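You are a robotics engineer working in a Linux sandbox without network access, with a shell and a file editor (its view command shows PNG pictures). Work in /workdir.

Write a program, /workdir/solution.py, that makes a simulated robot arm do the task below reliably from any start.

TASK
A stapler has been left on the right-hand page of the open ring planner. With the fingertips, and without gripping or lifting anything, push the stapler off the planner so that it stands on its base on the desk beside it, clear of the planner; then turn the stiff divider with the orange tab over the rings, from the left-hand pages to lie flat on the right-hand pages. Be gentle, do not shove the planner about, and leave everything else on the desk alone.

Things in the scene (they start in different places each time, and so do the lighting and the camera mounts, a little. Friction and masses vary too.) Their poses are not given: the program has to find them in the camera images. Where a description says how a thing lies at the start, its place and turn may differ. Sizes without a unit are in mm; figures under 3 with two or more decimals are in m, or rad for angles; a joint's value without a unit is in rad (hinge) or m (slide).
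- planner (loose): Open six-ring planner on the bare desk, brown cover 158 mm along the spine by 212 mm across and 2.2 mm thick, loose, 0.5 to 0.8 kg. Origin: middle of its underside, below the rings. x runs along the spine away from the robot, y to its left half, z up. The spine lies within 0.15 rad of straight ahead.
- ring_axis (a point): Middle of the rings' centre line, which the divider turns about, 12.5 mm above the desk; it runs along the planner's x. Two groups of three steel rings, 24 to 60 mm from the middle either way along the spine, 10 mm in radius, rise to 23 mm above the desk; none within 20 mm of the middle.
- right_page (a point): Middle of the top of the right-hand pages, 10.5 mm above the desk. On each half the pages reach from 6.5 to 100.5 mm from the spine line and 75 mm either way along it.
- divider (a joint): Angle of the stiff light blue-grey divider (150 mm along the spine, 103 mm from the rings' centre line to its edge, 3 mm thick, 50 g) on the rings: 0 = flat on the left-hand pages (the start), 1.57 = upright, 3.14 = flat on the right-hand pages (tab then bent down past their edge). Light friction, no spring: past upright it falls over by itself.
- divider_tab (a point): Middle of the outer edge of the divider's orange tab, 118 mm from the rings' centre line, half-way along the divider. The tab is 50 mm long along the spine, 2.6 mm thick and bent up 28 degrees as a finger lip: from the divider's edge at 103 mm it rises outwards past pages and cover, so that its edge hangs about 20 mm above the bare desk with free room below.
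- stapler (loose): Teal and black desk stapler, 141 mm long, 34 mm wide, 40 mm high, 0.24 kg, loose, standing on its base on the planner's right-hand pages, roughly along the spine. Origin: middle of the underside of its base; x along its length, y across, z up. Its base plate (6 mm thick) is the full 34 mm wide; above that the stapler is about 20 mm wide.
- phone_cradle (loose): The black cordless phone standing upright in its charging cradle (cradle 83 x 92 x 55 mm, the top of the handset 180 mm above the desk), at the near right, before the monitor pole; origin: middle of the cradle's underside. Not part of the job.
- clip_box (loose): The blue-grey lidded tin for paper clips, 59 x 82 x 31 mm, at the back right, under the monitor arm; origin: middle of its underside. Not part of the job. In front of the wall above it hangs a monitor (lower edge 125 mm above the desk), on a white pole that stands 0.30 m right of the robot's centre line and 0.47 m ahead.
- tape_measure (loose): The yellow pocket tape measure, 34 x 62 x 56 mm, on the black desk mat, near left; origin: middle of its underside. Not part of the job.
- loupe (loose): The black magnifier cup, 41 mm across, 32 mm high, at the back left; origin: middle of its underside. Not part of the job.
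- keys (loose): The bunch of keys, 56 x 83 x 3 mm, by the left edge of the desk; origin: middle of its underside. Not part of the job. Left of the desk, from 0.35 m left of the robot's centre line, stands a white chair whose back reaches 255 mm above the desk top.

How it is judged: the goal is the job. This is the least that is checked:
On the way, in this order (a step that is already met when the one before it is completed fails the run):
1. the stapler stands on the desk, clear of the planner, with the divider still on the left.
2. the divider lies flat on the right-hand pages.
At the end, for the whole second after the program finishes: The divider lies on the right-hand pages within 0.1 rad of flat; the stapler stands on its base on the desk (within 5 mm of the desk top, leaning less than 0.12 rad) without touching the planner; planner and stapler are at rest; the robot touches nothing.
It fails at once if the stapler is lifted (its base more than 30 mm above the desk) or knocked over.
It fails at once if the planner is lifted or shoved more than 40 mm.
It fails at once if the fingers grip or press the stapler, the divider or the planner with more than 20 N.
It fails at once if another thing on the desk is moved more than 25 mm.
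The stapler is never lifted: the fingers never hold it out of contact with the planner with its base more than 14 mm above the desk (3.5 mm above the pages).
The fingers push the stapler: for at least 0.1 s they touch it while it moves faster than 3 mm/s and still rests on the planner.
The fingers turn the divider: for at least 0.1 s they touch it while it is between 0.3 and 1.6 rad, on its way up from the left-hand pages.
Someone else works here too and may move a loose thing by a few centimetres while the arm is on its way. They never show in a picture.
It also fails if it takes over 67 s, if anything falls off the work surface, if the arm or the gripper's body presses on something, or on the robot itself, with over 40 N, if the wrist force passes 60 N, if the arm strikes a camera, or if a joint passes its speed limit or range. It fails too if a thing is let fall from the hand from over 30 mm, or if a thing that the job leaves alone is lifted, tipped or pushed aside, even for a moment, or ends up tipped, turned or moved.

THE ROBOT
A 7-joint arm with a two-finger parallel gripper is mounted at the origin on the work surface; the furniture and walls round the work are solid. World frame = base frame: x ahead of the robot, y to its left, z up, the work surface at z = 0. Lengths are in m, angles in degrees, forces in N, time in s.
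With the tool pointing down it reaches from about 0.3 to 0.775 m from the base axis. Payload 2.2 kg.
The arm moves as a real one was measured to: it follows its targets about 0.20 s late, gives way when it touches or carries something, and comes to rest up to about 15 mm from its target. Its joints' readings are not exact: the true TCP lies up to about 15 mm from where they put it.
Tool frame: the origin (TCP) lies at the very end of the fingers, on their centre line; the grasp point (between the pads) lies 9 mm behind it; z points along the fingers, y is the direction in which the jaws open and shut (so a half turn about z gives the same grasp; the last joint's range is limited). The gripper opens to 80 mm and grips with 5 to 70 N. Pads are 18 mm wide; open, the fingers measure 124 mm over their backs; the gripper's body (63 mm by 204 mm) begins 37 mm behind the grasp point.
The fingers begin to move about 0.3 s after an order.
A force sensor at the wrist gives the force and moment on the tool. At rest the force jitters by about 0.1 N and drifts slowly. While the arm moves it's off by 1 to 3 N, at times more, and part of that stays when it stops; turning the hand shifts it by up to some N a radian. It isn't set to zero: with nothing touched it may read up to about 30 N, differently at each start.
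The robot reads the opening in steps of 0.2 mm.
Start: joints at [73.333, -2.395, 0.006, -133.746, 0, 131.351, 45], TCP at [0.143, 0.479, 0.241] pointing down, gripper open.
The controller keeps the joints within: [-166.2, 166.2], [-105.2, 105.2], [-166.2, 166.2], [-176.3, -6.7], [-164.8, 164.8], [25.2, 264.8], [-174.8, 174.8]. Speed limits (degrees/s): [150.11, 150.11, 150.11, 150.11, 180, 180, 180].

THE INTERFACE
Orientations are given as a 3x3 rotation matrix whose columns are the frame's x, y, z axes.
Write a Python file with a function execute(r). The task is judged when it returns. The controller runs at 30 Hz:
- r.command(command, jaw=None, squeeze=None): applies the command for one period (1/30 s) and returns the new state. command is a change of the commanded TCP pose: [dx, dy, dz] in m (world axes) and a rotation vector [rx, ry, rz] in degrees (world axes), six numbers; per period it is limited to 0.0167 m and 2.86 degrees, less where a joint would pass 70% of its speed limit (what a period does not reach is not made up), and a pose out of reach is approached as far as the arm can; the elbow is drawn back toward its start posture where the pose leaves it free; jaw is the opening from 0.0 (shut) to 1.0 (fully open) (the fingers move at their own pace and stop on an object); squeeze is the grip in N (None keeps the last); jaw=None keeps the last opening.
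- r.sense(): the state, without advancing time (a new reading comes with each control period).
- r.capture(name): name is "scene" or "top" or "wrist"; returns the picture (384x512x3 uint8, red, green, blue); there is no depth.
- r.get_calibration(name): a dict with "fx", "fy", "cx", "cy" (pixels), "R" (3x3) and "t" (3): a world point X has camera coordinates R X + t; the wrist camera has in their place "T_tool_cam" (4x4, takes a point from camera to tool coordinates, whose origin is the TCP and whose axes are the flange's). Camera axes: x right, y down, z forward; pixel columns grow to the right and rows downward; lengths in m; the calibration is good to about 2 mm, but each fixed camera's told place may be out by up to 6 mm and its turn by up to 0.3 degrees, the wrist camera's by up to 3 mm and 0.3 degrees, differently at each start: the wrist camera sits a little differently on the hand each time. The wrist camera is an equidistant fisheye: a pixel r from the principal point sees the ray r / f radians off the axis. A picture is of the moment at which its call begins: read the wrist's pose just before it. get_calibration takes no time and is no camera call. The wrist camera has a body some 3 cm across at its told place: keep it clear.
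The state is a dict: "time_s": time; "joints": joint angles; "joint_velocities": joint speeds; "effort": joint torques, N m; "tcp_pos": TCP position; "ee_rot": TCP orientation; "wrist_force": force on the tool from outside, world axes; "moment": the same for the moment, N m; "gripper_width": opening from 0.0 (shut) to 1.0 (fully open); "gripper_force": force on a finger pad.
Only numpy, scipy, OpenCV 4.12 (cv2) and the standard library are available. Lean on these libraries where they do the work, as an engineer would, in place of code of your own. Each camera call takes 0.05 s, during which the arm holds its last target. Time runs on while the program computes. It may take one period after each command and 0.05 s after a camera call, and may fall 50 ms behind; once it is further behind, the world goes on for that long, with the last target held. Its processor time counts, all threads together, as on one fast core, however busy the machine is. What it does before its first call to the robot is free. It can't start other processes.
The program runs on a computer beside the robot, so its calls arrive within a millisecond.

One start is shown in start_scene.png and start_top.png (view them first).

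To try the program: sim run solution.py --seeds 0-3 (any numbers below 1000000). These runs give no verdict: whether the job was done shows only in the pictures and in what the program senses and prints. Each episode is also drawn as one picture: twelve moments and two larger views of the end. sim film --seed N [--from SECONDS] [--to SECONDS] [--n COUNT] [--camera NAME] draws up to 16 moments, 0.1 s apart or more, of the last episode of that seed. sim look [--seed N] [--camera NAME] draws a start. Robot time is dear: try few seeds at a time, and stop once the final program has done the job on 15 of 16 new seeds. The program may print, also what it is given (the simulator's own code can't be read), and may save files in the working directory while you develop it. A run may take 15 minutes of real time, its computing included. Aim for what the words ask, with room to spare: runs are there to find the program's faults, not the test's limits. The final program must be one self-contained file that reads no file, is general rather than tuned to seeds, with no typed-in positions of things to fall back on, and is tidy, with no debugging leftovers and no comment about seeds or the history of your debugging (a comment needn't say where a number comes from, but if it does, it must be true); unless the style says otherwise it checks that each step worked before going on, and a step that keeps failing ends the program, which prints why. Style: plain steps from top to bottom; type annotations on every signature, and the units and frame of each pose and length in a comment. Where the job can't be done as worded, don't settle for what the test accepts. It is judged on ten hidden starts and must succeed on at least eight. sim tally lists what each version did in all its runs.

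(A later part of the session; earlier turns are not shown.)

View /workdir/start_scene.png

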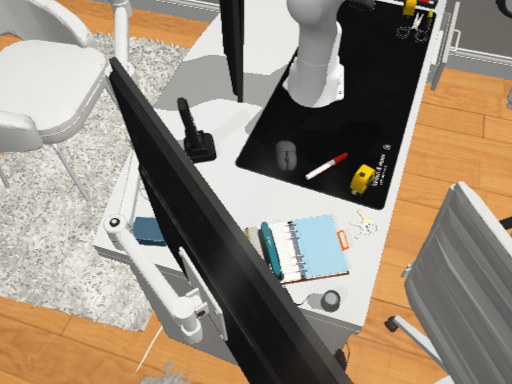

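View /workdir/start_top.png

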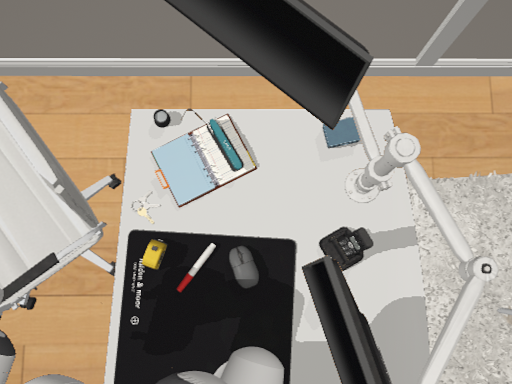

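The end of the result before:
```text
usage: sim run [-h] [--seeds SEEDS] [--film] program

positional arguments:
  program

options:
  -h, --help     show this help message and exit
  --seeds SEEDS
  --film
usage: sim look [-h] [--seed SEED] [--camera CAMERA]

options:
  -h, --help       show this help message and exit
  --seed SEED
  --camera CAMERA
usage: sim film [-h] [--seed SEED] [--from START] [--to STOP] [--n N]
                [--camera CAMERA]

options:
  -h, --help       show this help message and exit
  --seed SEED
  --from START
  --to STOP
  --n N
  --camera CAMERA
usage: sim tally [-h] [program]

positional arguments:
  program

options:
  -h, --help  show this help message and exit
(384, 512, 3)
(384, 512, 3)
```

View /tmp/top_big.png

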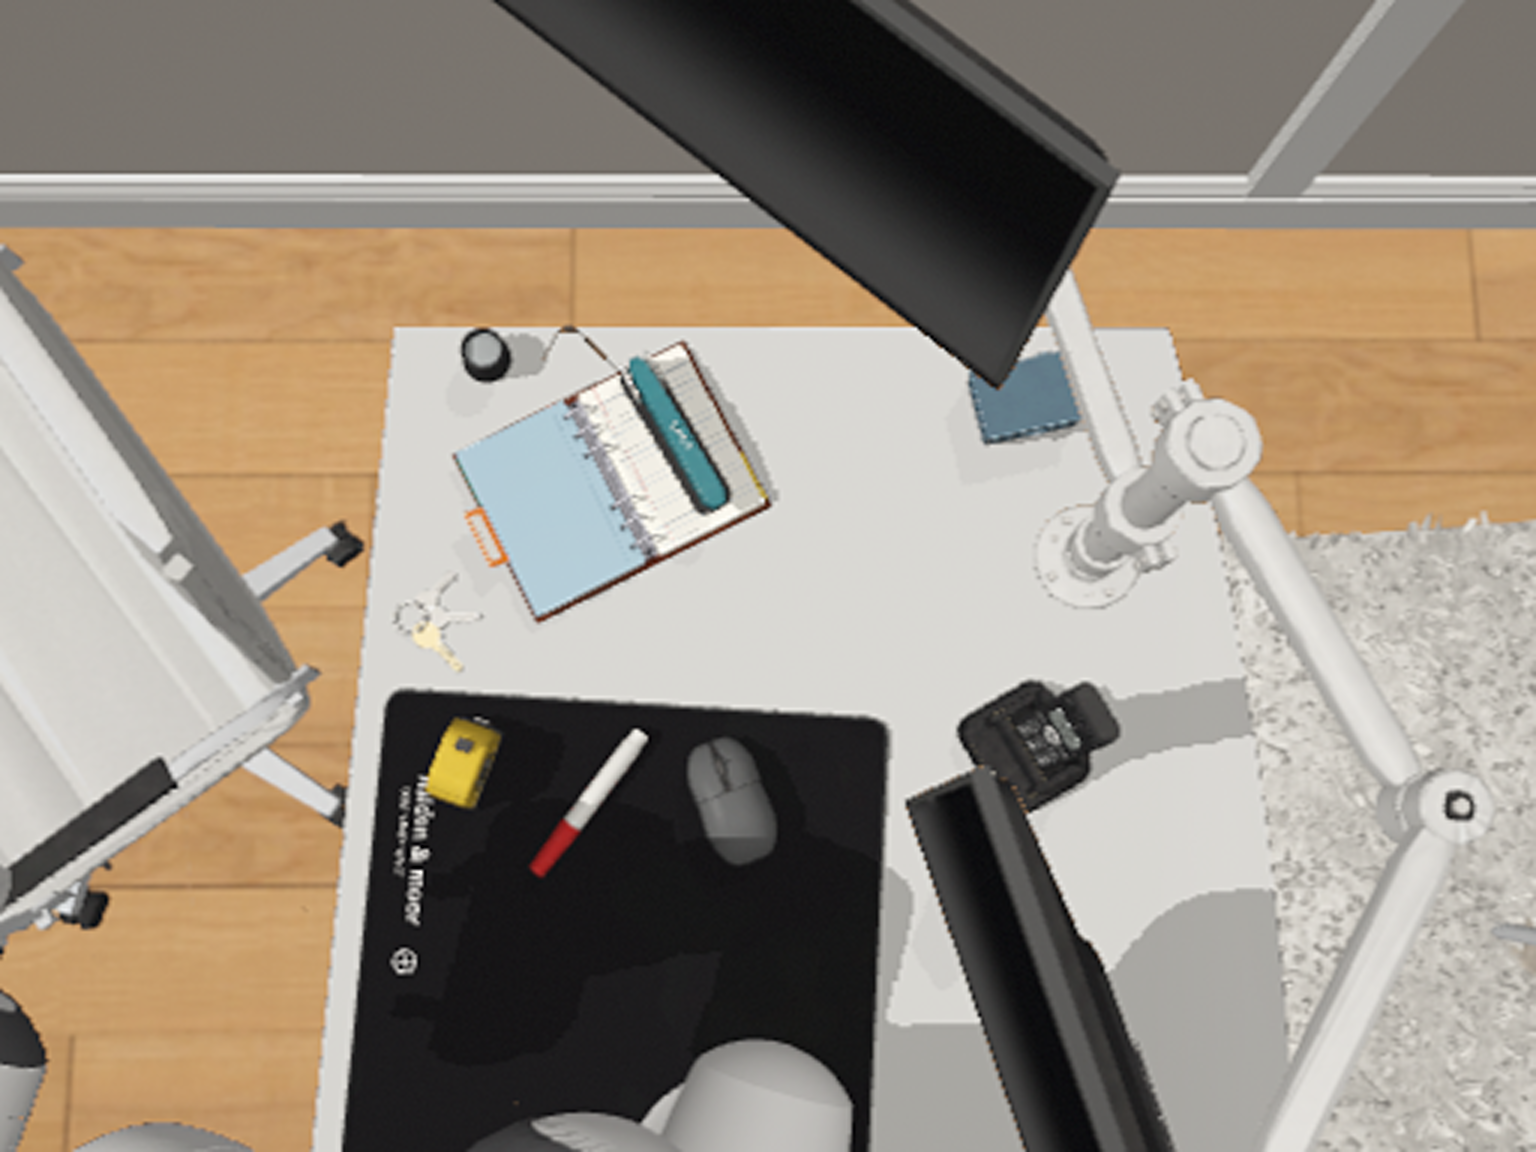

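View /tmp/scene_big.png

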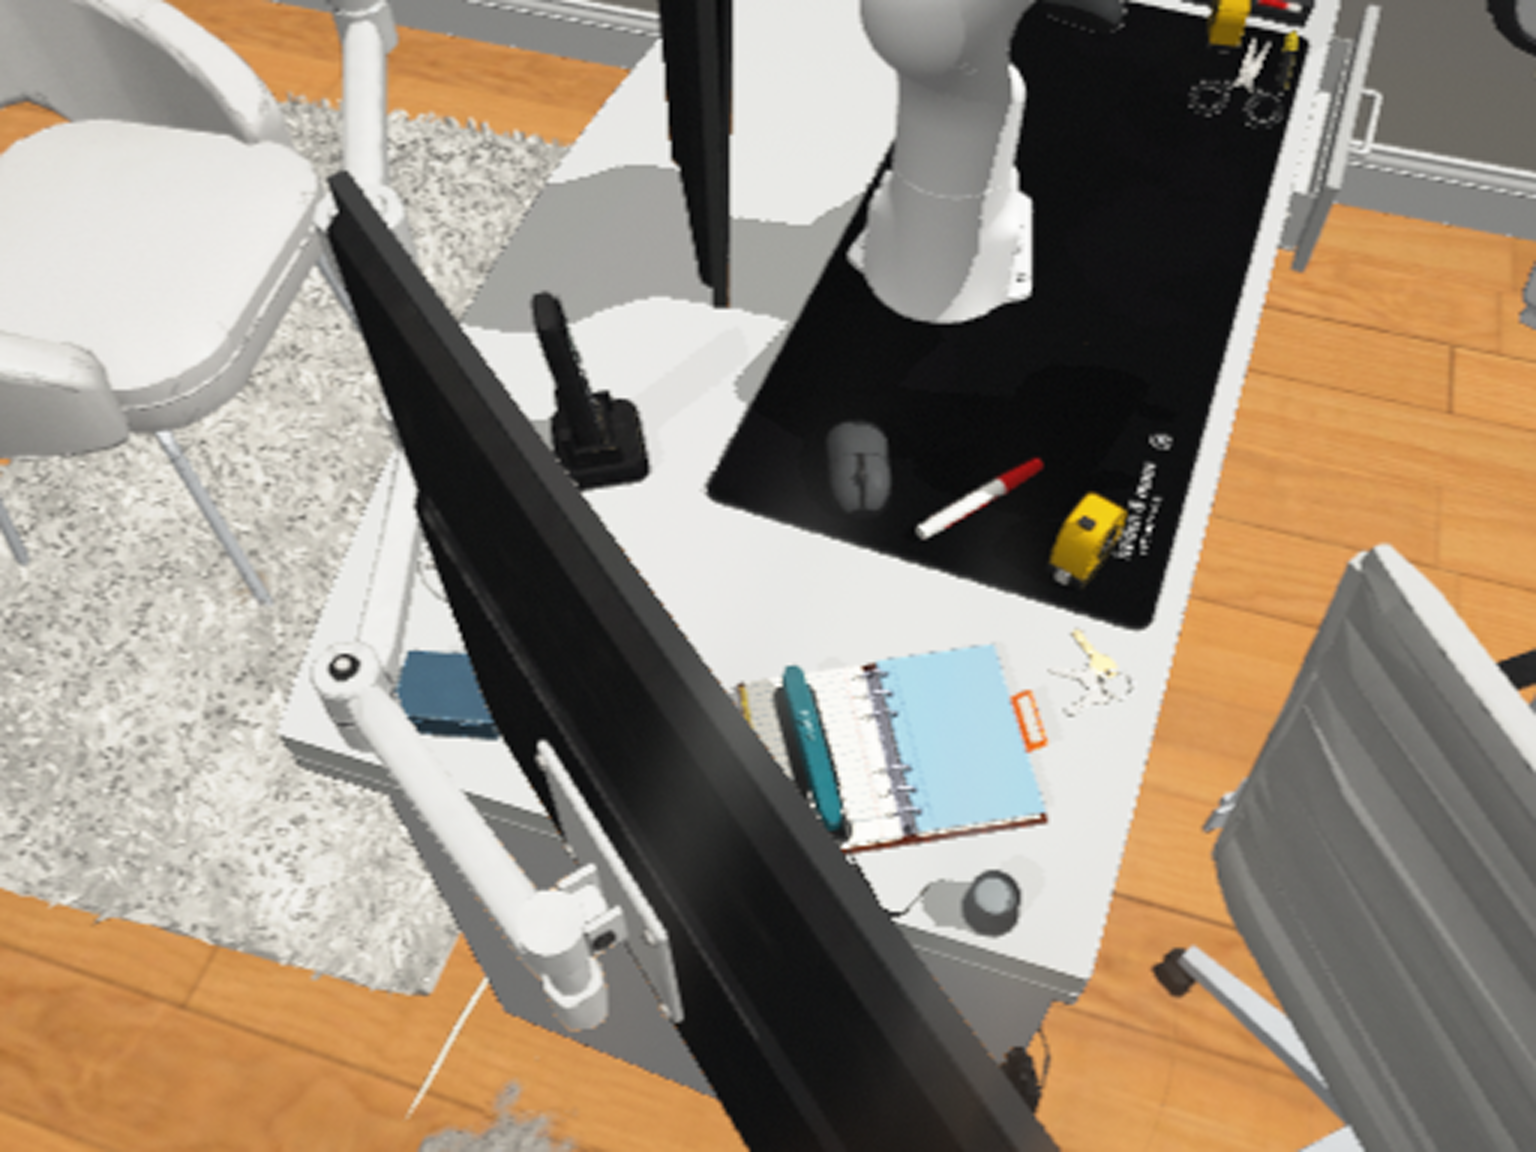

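```bash
cd /workdir; mkdir -p dev data; cat > dev/probe0.py <<'E'
import numpy as np, cv2, pickle, os, time
def execute(r):
    s=r.sense()
    d={'state':s}
    for n in ['scene','top','wrist']:
        d[n]=r.capture(n); d['c_'+n]=r.get_calibration(n)
        print(n,d['c_'+n])
    print(s)
    k=int(abs(s['wrist_force'][0])*1e5)%100000
    print('key',k,os.getcwd())
    pickle.dump(d,open(f'data/p0_{k}.pkl','wb'))
E
sim run dev/probe0.py --seeds 0-3; ls data pics
```

```text
seed 0: ran (1.45 s)
  peaks (forces smoothed over 0.04 s; joint_speed as a share of its limit): {'wrist_N': 0.03, 'joint_speed': 0.0}
  printed:
    scene {'fx': 440.553541858778, 'fy': 440.553541858778, 'cx': 255.9767368815949, 'cy': 195.34657832191866, 'R': array([[-0.27841673,  0.96040831, -0.00999995],
           [ 0.7784358 ,  0.21954075, -0.58808126],
           [-0.56260274, -0.17151598, -0.80874003]]), 't': array([ 0.14996817, -0.31115774,  1.32002021])}
    top {'fx': 565.3790926974563, 'fy': 565.3790926974563, 'cx': 255.07766267975668, 'cy': 190.70859351448138, 'R': array([[ 0.00260174, -0.99999407,  0.00225741],
           [-0.98520228, -0.00295011, -0.17137024],
           [ 0.17137589, -0.00177814, -0.98520411]]), 't': array([-0.00144737,  0.47672075,  1.27943206])}
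    wrist {'fx': 323.2885687159924, 'fy': 323.2885687159924, 'cx': 256.8526693125516, 'cy': 190.96392068828635, 'T_tool_cam': array([[ 5.33148482e-04, -9.43076587e-01, -3.32575205e-01,
             7.16236498e-02],
           [ 9.99999596e-01,  2.62342054e-04,  8.59172945e-04,
            -2.37154475e-02],
           [-7.23017426e-04, -3.32575529e-01,  9.43076346e-01,
            -9.19968272e-02],
           [ 0.00000000e+00,  0.00000000e+00,  0.00000000e+00,
             1.00000000e+00]])}
    {'time_s': 0.0, 'joints': array([ 7.33326651e+01, -2.42760234e+00,  6.10178918e-03, -1.33819481e+02,
            6.70685162e-07,  1.31342220e+02,  4.50004717e+01]), 'joint_velocities': array([-0.04436725, -0.01258532, -0.02544735,  0.01394375,  0.02257389,
            0.05724793,  0.01076193]), 'effort': array([-6.21975299e-02, -2.67519494e+01, -1.99731663e-02,  2.08118815e+01,
            4.55502289e-01,  2.29011843e+00,  8.55321184e-02]), 'tcp_pos': array([0.14320732, 0.47850932, 0.24092363]), 'ee_rot': array([[ 2.86721373e-01,  9.58013985e-01, -2.44181886e-04],
           [ 9.58013624e-01, -2.86721477e-01, -8.31608016e-04],
           [-8.66704300e-04,  4.51021863e-06, -9.99999624e-01]]), 'wrist_force': array([  7.68727291,  14.79504078, -24.78297483]), 'moment': array([ 0.38239323, -0.49103198, -0.1756551 ]), 'gripper_force': 0.0, 'gripper_width': 1.0002857142857142}
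    key 68727 /workdir
seed 1: ran (1.45 s)
  peaks (forces smoothed over 0.04 s; joint_speed as a share of its limit): {'wrist_N': 0.03, 'joint_speed': 0.0}
  printed:
    scene {'fx': 440.553541858778, 'fy': 440.553541858778, 'cx': 255.9767368815949, 'cy': 195.34657832191866, 'R': array([[-0.29855005,  0.95439217,  0.00185594],
           [ 0.78892925,  0.24788384, -0.56226706],
           [-0.53708334, -0.16640065, -0.82695363]]), 't': array([ 0.1483154 , -0.3648889 ,  1.32314096])}
    top {'fx': 565.3790926974563, 'fy': 565.3790926974563, 'cx': 255.07766267975668, 'cy': 190.70859351448138, 'R': array([[-0.01911448, -0.99980987,  0.00385599],
           [-0.98893288,  0.01833872, -0.14722587],
           [ 0.14712716, -0.00662746, -0.98909538]]), 't': array([-0.00883108,  0.44451538,  1.28626501])}
    wrist {'fx': 323.2885687159924, 'fy': 323.2885687159924, 'cx': 256.8526693125516, 'cy': 190.96392068828635, 'T_tool_cam': array([[ 5.33148482e-04, -9.43076587e-01, -3.32575205e-01,
             7.16235407e-02],
           [ 9.99999596e-01,  2.62342054e-04,  8.59172945e-04,
            -2.37161157e-02],
           [-7.23017426e-04, -3.32575529e-01,  9.43076346e-01,
            -9.19948403e-02],
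           [ 0.00000000e+00,  0.00000000e+00,  0.00000000e+00,
             1.00000000e+00]])}
    {'time_s': 0.0, 'joints': array([ 7.33329044e+01, -2.42738307e+00,  5.76811813e-03, -1.33819719e+02,
            6.82590431e-05,  1.31342853e+02,  4.49999988e+01]), 'joint_velocities': array([-0.03768191,  0.00439307,  0.06177595,  0.05349392,  0.02831264,
            0.02254577,  0.02385974]), 'effort': array([-5.34752775e-02, -2.66870476e+01,  1.12275147e-02,  2.08891398e+01,
            5.13316026e-01,  2.31504528e+00,  8.45159301e-02]), 'tcp_pos': array([0.14320807, 0.47850947, 0.2409209 ]), 'ee_rot': array([[ 2.86715786e-01,  9.58015657e-01, -2.44390520e-04],
           [ 9.58015299e-01, -2.86715890e-01, -8.28349562e-04],
           [-8.63642495e-04,  3.37103907e-06, -9.99999627e-01]]), 'wrist_force': array([  2.2087803 , -14.09021149,  -6.3902385 ]), 'moment': array([-0.16554291,  0.04012941, -0.15548116]), 'gripper_force': 0.0, 'gripper_width': 1.0002857142857142}
    key 20878 /workdir
seed 2: ran (1.45 s)
  peaks (forces smoothed over 0.04 s; joint_speed as a share of its limit): {'wrist_N': 0.03, 'joint_speed': 0.0}
  printed:
    scene {'fx': 440.553541858778, 'fy': 440.553541858778, 'cx': 255.9767368815949, 'cy': 195.34657832191866, 'R': array([[-0.31474241,  0.94914289,  0.0080618 ],
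           [ 0.77958375,  0.26334194, -0.56824309],
           [-0.5414669 , -0.17256535, -0.82282124]]), 't': array([ 0.17170153, -0.32791625,  1.31544895])}
    top {'fx': 565.3790926974563, 'fy': 565.3790926974563, 'cx': 255.07766267975668, 'cy': 190.70859351448138, 'R': array([[-0.02907126, -0.9995476 , -0.00771138],
           [-0.98553229,  0.02995063, -0.16682046],
           [ 0.16697595,  0.00275013, -0.98595713]]), 't': array([0.00143839, 0.46148667, 1.30795692])}
    wrist {'fx': 323.2885687159924, 'fy': 323.2885687159924, 'cx': 256.8526693125516, 'cy': 190.96392068828635, 'T_tool_cam': array([[ 5.33148482e-04, -9.43076587e-01, -3.32575205e-01,
             7.16253924e-02],
           [ 9.99999596e-01,  2.62342054e-04,  8.59172945e-04,
            -2.37161986e-02],
           [-7.23017426e-04, -3.32575529e-01,  9.43076346e-01,
            -9.19927152e-02],
           [ 0.00000000e+00,  0.00000000e+00,  0.00000000e+00,
             1.00000000e+00]])}
    {'time_s': 0.0, 'joints': array([ 7.33332264e+01, -2.42737488e+00,  5.92200128e-03, -1.33819504e+02,
           -1.92051437e-04,  1.31343045e+02,  4.50001583e+01]), 'joint_velocities': array([ 0.02984922,  0.02263379,  0.03981273, -0.01938574,  0.02266896,
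           -0.0007814 ,  0.00972774]), 'effort': array([-6.33683839e-02, -2.67466201e+01, -8.57734185e-02,  2.08111735e+01,
            4.73282841e-01,  2.29452322e+00,  1.53305162e-02]), 'tcp_pos': array([0.14320522, 0.4785127 , 0.24092275]), 'ee_rot': array([[ 2.86707623e-01,  9.58018101e-01, -2.39007301e-04],
           [ 9.58017748e-01, -2.86707723e-01, -8.22680457e-04],
           [-8.56668009e-04,  6.89552192e-06, -9.99999633e-01]]), 'wrist_force': array([ -0.5745778 ,  -5.38103151, -21.26426486]), 'moment': array([ 0.16320186,  0.30530836, -0.08245029]), 'gripper_force': 0.0, 'gripper_width': 1.0002857142857142}
    key 57457 /workdir
seed 3: ran (1.45 s)
  peaks (forces smoothed over 0.04 s; joint_speed as a share of its limit): {'wrist_N': 0.03, 'joint_speed': 0.0}
  printed:
    scene {'fx': 440.553541858778, 'fy': 440.553541858778, 'cx': 255.9767368815949, 'cy': 195.34657832191866, 'R': array([[-0.29507939,  0.95541976,  0.01006132],
           [ 0.77967285,  0.24686051, -0.57547383],
           [-0.55230282, -0.16196593, -0.8177583 ]]), 't': array([ 0.14049442, -0.32693644,  1.33105333])}
    top {'fx': 565.3790926974563, 'fy': 565.3790926974563, 'cx': 255.07766267975668, 'cy': 190.70859351448138, 'R': array([[-0.01236635, -0.99991262, -0.0046712 ],
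           [-0.98795243,  0.01293887, -0.15421605],
           [ 0.15426301,  0.00270783, -0.98802611]]), 't': array([-0.0069333 ,  0.45885025,  1.30641607])}
    wrist {'fx': 323.2885687159924, 'fy': 323.2885687159924, 'cx': 256.8526693125516, 'cy': 190.96392068828635, 'T_tool_cam': array([[ 5.33148482e-04, -9.43076587e-01, -3.32575205e-01,
             7.16244560e-02],
           [ 9.99999596e-01,  2.62342054e-04,  8.59172945e-04,
            -2.37156119e-02],
           [-7.23017426e-04, -3.32575529e-01,  9.43076346e-01,
            -9.19954858e-02],
           [ 0.00000000e+00,  0.00000000e+00,  0.00000000e+00,
             1.00000000e+00]])}
    {'time_s': 0.0, 'joints': array([ 7.33329944e+01, -2.42741793e+00,  5.68302858e-03, -1.33819531e+02,
            3.90279277e-04,  1.31342727e+02,  4.50002337e+01]), 'joint_velocities': array([ 0.00598532,  0.03165668,  0.00339302, -0.00874127,  0.00051974,
           -0.03997338,  0.00376583]), 'effort': array([ 2.52390174e-03, -2.67189048e+01, -5.18888824e-02,  2.07519017e+01,
            4.71595512e-01,  2.33219388e+00,  9.80612219e-02]), 'tcp_pos': array([0.14320772, 0.47851055, 0.24092243]), 'ee_rot': array([[ 2.86723187e-01,  9.58013441e-01, -2.48005423e-04],
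           [ 9.58013085e-01, -2.86723295e-01, -8.25492354e-04],
           [-8.61941702e-04, -9.04641092e-07, -9.99999629e-01]]), 'wrist_force': array([ 6.97898388, -0.02369825,  0.6602719 ]), 'moment': array([ 0.00298658, -0.09496614, -0.05243482]), 'gripper_force': 0.0, 'gripper_width': 1.0002857142857142}
    key 97898 /workdir
4 run
data:
p0_20878.pkl
p0_57457.pkl
p0_68727.pkl
p0_97898.pkl

pics:
```

```bash
cd /workdir; cat > dev/ortho.py <<'E'
import numpy as np, cv2, pickle, glob
def ortho(img,c,z,x0=0.2,x1=0.8,y0=-0.35,y1=0.35,res=0.001):
    xs=np.arange(x1,x0,-res); ys=np.arange(y1,y0,-res)
    X,Y=np.meshgrid(xs,ys,indexing='ij')
    P=np.stack([X,Y,np.full_like(X,z)],-1)@c['R'].T+c['t']
    u=(c['fx']*P[...,0]/P[...,2]+c['cx']).astype(np.float32);v=(c['fy']*P[...,1]/P[...,2]+c['cy']).astype(np.float32)
    o=cv2.remap(img,u,v,cv2.INTER_CUBIC)
    for x in np.arange(0.2,0.8,0.1):
        for y in np.arange(-0.3,0.35,0.1):
            cv2.drawMarker(o,(int((y1-y)/res),int((x1-x)/res)),(255,0,0),cv2.MARKER_CROSS,6)
    return o
if __name__=='__main__':
    ims=[]
    for k in [68727,20878,57457,97898]:
        d=pickle.load(open(f'data/p0_{k}.pkl','rb'))
        ims.append(ortho(d['top'],d['c_top'],0.012))
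    cv2.imwrite('/tmp/o.png',np.vstack([np.hstack(ims[:2]),np.hstack(ims[2:])])[...,::-1])
    cv2.imwrite('/tmp/w.png',cv2.resize(d['wrist'],None,fx=2,fy=2)[...,::-1])
E
python3 dev/ortho.py; ls -R . | head -30
```

View /tmp/o.png

View /tmp/w.png

```text
.:
data
dev
pics
start_scene.png
start_top.png

./data:
p0_20878.pkl
p0_57457.pkl
p0_68727.pkl
p0_97898.pkl

./dev:
ortho.py
probe0.py

./pics:
```

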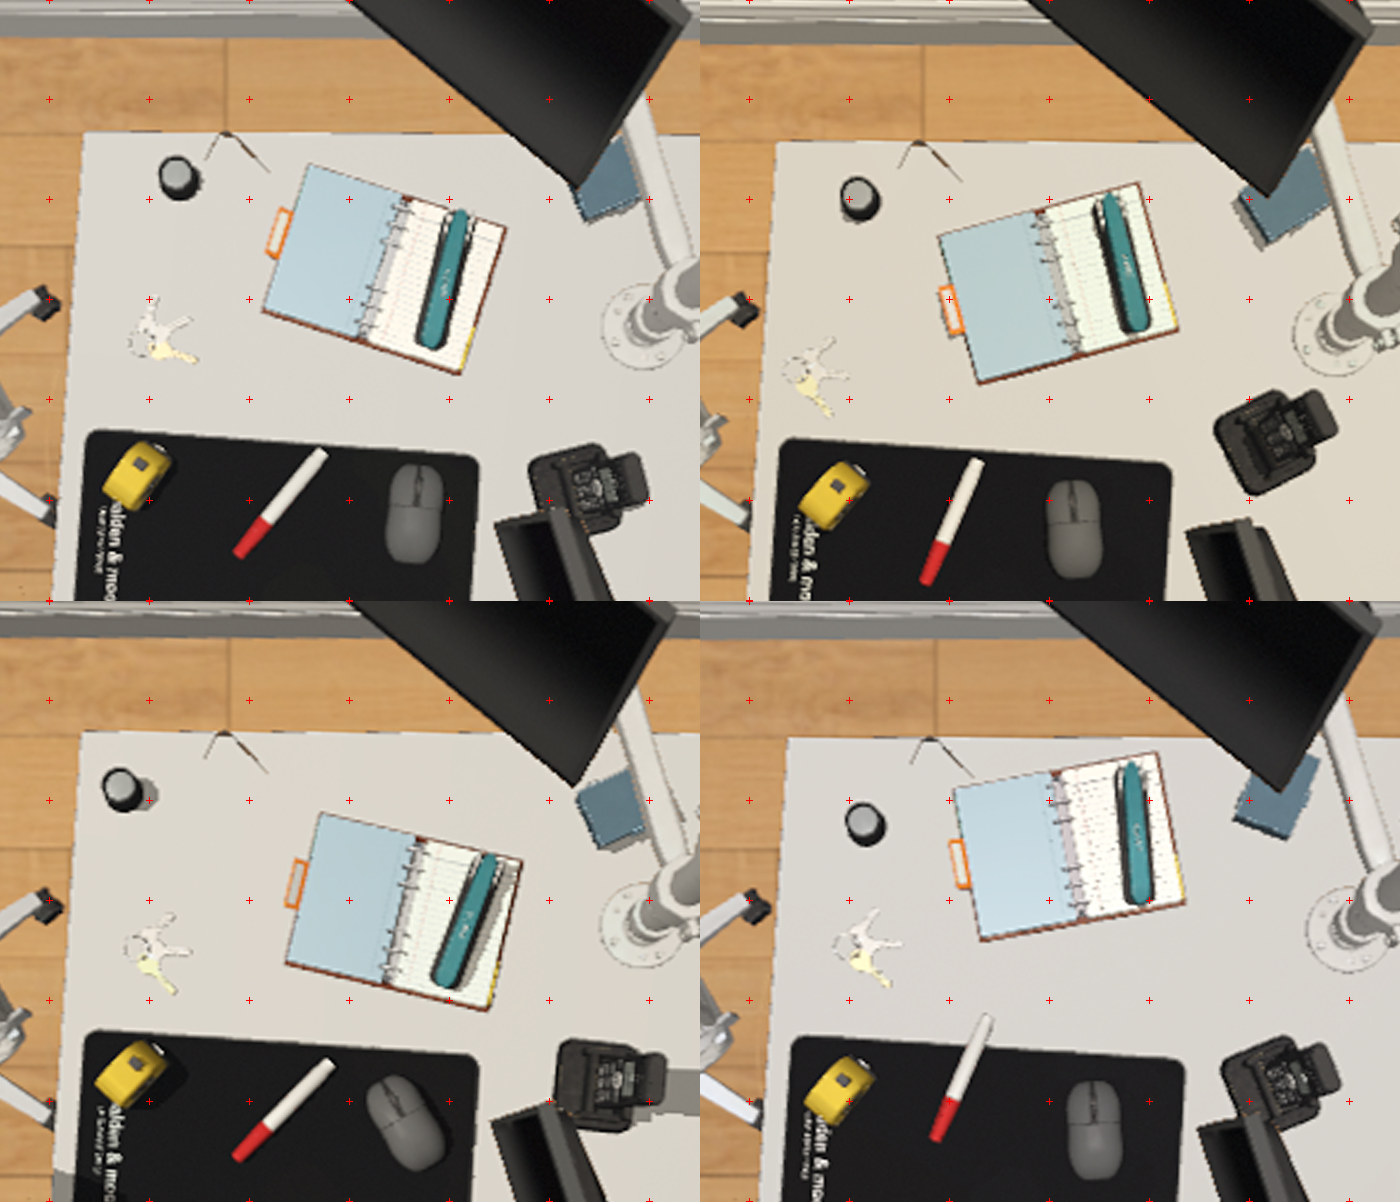

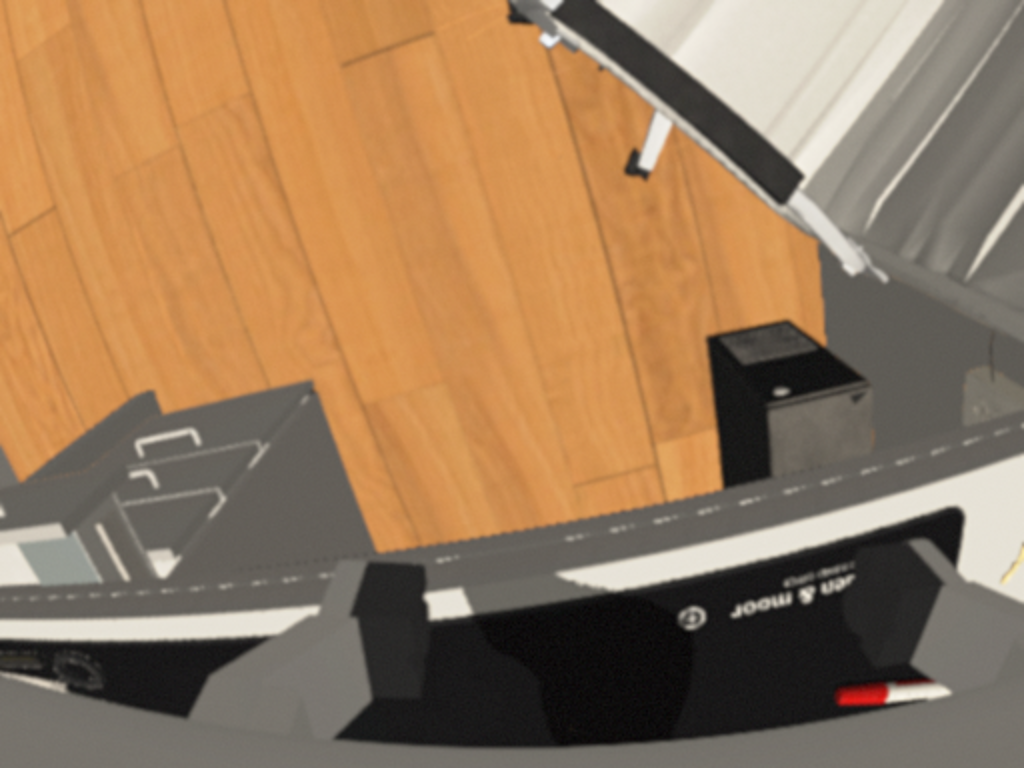

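```bash
cd /workdir; time sim look --seed 4 --camera top; ls pics; sim look --seed 4
```

```text
picture: /workdir/pics/look_1.png
look_1.png
picture: /workdir/pics/look_2.png

real	0m2.891s
user	0m0.029s
sys	0m0.000s
```

```bash
cd /workdir; for s in $(seq 5 28); do sim look --seed $s --camera top; done | tail -1; python3 -c "
import cv2,numpy as np
print(cv2.imread('pics/look_1.png').shape,cv2.imread('pics/look_2.png').shape)
ims=[]
for i in range(3,27):
    a=cv2.imread(f'pics/look_{i}.png'); a=cv2.resize(a,(512,384),interpolation=cv2.INTER_AREA)[70:290,60:420].copy()
    cv2.putText(a,str(i+2),(5,20),0,0.7,(0,0,255),2); ims.append(a)
cv2.imwrite('/tmp/m.png',np.vstack([np.hstack(ims[i:i+4]) for i in range(0,24,4)]))
"
```

View /tmp/m.png

View /workdir/pics/look_2.png

```text
picture: /workdir/pics/look_26.png
(384, 512, 3) (384, 512, 3)
```

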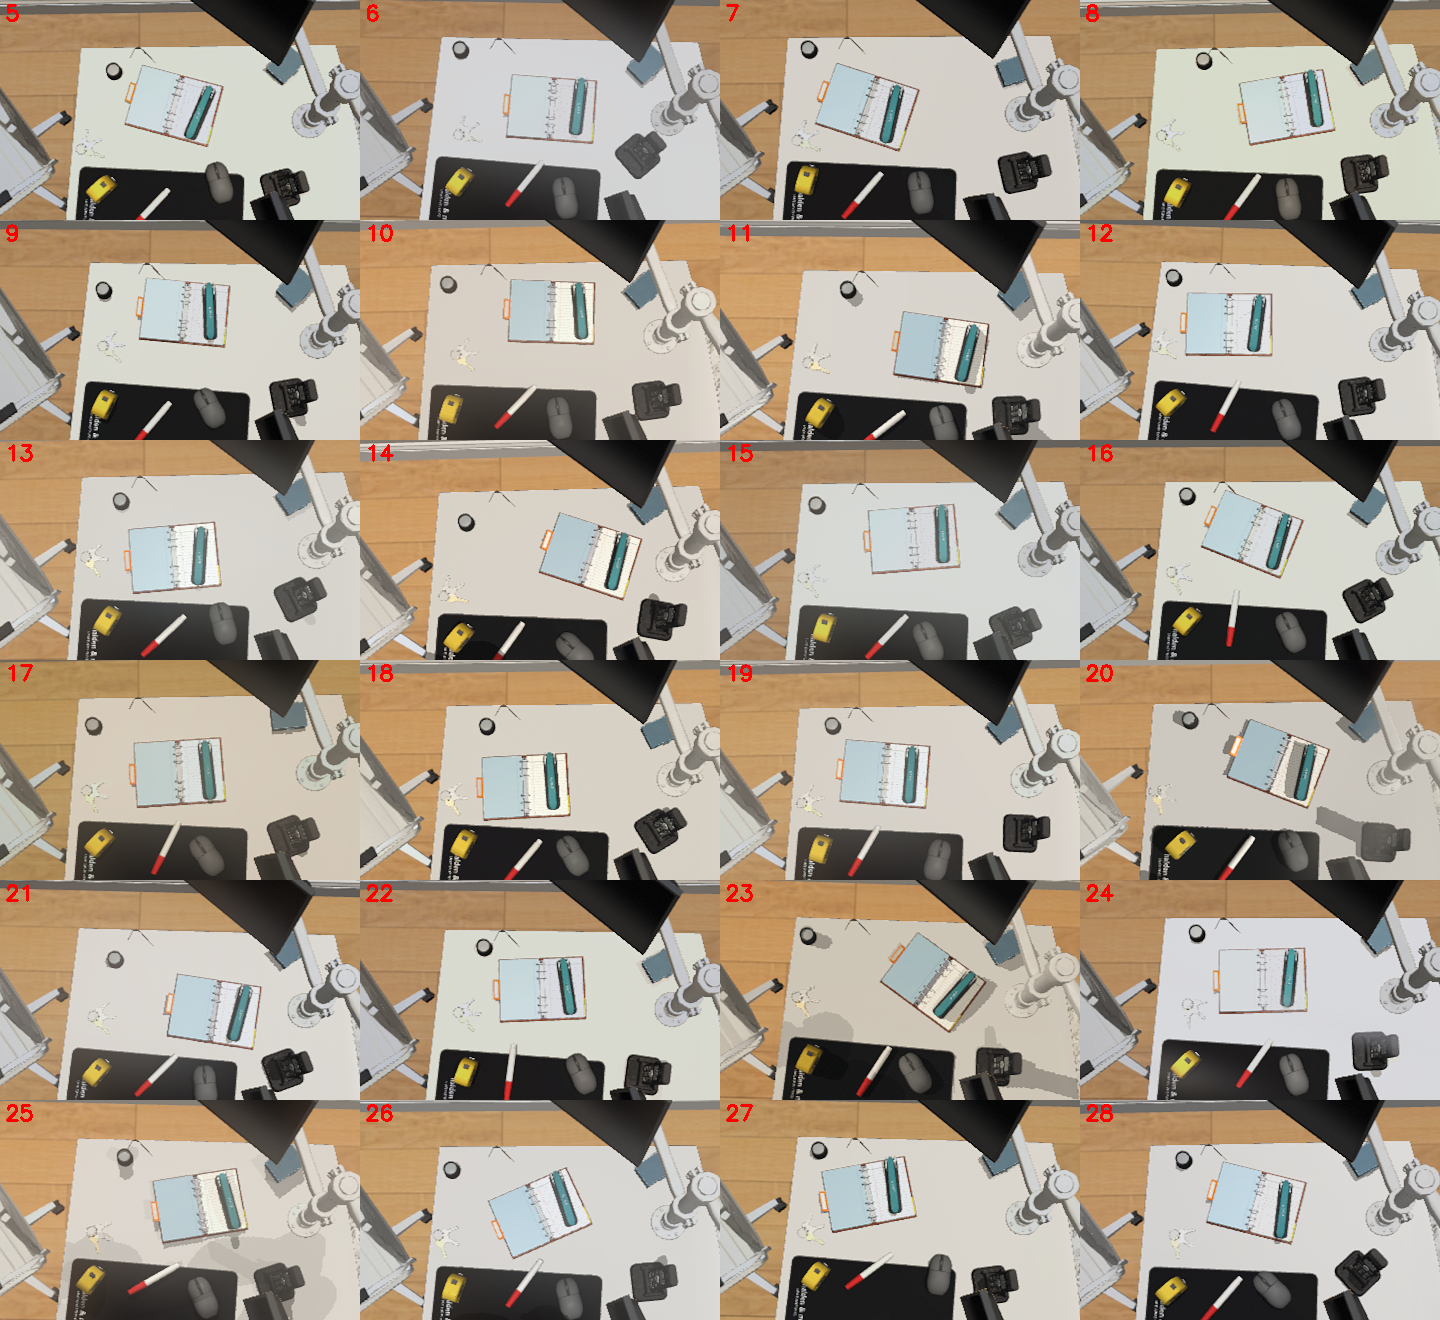

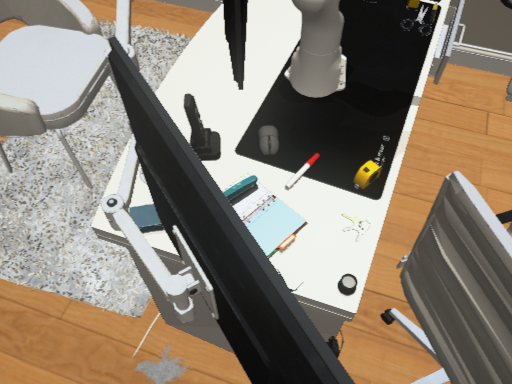

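```bash
cd /workdir; cat > dev/probe1.py <<'E'
import numpy as np, cv2, pickle
from scipy.spatial.transform import Rotation as Rot
def ori(yaw,lean=0):
    return Rot.from_euler('z',yaw,degrees=True)*Rot.from_euler('y',-lean,degrees=True)*Rot.from_euler('x',180,degrees=True)
def execute(r):
    s=r.sense(); log=[]; shots=[]
    C={'p':s['tcp_pos'].copy(),'R':Rot.from_matrix(s['ee_rot'])}
    def step(p,R,jaw=None):
        s=r.command(np.r_[p-C['p'],(R*C['R'].inv()).as_rotvec(degrees=True)],jaw=jaw)
        C['p']=p.copy();C['R']=R; log.append((s,p.copy(),R.as_matrix())); return s
    def move(p,R,T,jaw=None,hold=20):
        p=np.array(p,float);p0=C['p'].copy();R0=C['R'];rv=(R*R0.inv()).as_rotvec();n=int(T*30)
        for i in range(1,n+1):
            u=i/n;u=u*u*(3-2*u); step(p0+u*(p-p0),Rot.from_rotvec(u*rv)*R0,jaw)
        for i in range(hold): s=step(p,R)
        s=r.sense()
        print('t %.1f err mm'%s['time_s'],np.round((s['tcp_pos']-p)*1e3,1),'rot',np.round((Rot.from_matrix(s['ee_rot'])*R.inv()).as_rotvec(degrees=True),2),'q',np.round(s['joints']),'F',np.round(s['wrist_force'],1))
    def shot():
        d={'state':r.sense()}
        for n in ['wrist','scene','top']:
            d[n]=r.capture(n); d['c_'+n]=r.get_calibration(n)
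        shots.append(d)
    shot()
    move([0.2,0.38,0.33],ori(50),1.2,hold=0)
    move([0.48,0.06,0.22],ori(-90),3.2); shot()
    move([0.50,0.02,0.14],ori(-105),1.2); shot()
    move([0.51,-0.03,0.08],ori(-105,25),1.2); shot()
    move([0.56,0.09,0.10],ori(-105,45),1.5,jaw=0); shot()
    move([0.56,0.10,0.035],ori(-105,45),1.2); shot()
    f0=r.sense()['wrist_force'].copy()
    for i in range(200):
        s=step(C['p']+[0,0,-0.0004],C['R'])
        if s['wrist_force'][2]-f0[2]>7:break
    print('touch',s['tcp_pos'],C['p'],s['wrist_force']-f0)
    shot()
    move([0.56,0.10,0.06],ori(-105,45),1.0)
    move([0.5,0.05,0.16],ori(0,0),2.5,jaw=1); shot()
    move([0.48,-0.08,0.12],ori(75,0),2.); shot()
    pickle.dump((log,shots),open('data/p1.pkl','wb'))
E
sim run dev/probe1.py --seeds 0; python3 -c "
import pickle,cv2,numpy as np
log,sh=pickle.load(open('data/p1.pkl','rb'))
w=[d['wrist'] for d in sh]
cv2.imwrite('/tmp/w.png',np.vstack([np.hstack(w[i:i+3]) for i in (0,3,6)])[...,::-1])
w=[d['scene'] for d in sh]
cv2.imwrite('/tmp/s.png',np.vstack([np.hstack(w[i:i+3]) for i in (0,3,6)])[...,::-1])
w=[d['top'] for d in sh]
cv2.imwrite('/tmp/t.png',np.vstack([np.hstack(w[i:i+3]) for i in (0,3,6)])[...,::-1])
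"; python3 -c "import matplotlib"
```

View /tmp/w.png

View /tmp/s.png

View /tmp/t.png

```text
seed 0: ran (25.98 s)
  peaks (forces smoothed over 0.04 s; joint_speed as a share of its limit): {'wrist_N': 8.3, 'joint_speed': 0.5}
  printed:
    t 1.4 err mm [-1.1 14.5 -8.4] rot [0.43 0.68 2.55] q [  66.  -18.   -3. -138.   -0.  120.   56.] F [  7.8  14.9 -25.6]
    t 5.2 err mm [-7.1 -3.  -1. ] rot [-0.67  0.63  1.07] q [  16.   -4.   -9. -139.   -2.  134.  142.] F [  7.3  12.6 -24.8]
    t 7.2 err mm [-6.9 -1.9 -0.2] rot [-0.49  0.78  1.03] q [   9.    8.   -6. -138.    1.  146.  151.] F [  7.   13.1 -24.9]
    t 9.2 err mm [-4.2  2.2 -2.2] rot [1.72 0.05 0.23] q [  23.   23.  -20. -130.  -23.  141.  172.] F [  6.9  12.7 -24.3]
    t 11.6 err mm [-2.2 -1.9 -2.1] rot [0.9  0.3  1.02] q [  54.   44.  -38. -104.  -12.  114.  174.] F [  6.9  13.1 -24.4]
    t 13.6 err mm [-4.  -3.4  2.1] rot [0.02 0.93 0.23] q [  55.   53.  -38. -100.   -5.  116.  174.] F [  6.8  13.1 -23.9]
    touch [0.55558015 0.09649041 0.01356654] [ 0.56   0.1   -0.001] [-1.34393385e+00 -6.24946605e-03  7.30287347e+00]
    t 18.6 err mm [ 4.5  1.6 -8.1] rot [ 0.49 -0.73 -0.59] q [ 56.  53. -41. -99.  -3. 115. 174.] F [  7.4  12.8 -24.1]
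    t 21.7 err mm [ 4.3 -0.5 -5.8] rot [-0.94 -0.41 -0.58] q [  18.    8.  -12. -136.    1.  144.   51.] F [  8.7  14.2 -25.1]
    t 24.5 err mm [-1.   1.2  1.5] rot [-0.03  0.72 -0.85] q [  -5.   10.   -4. -140.    1.  149.  -39.] F [  7.7  14.6 -24.6]
seed 0 drawn, picture: /workdir/pics/film_5_0.png
1 run
Traceback (most recent call last):
  File "<string>", line 1, in <module>
    import matplotlib
ModuleNotFoundError: No module named 'matplotlib'
```

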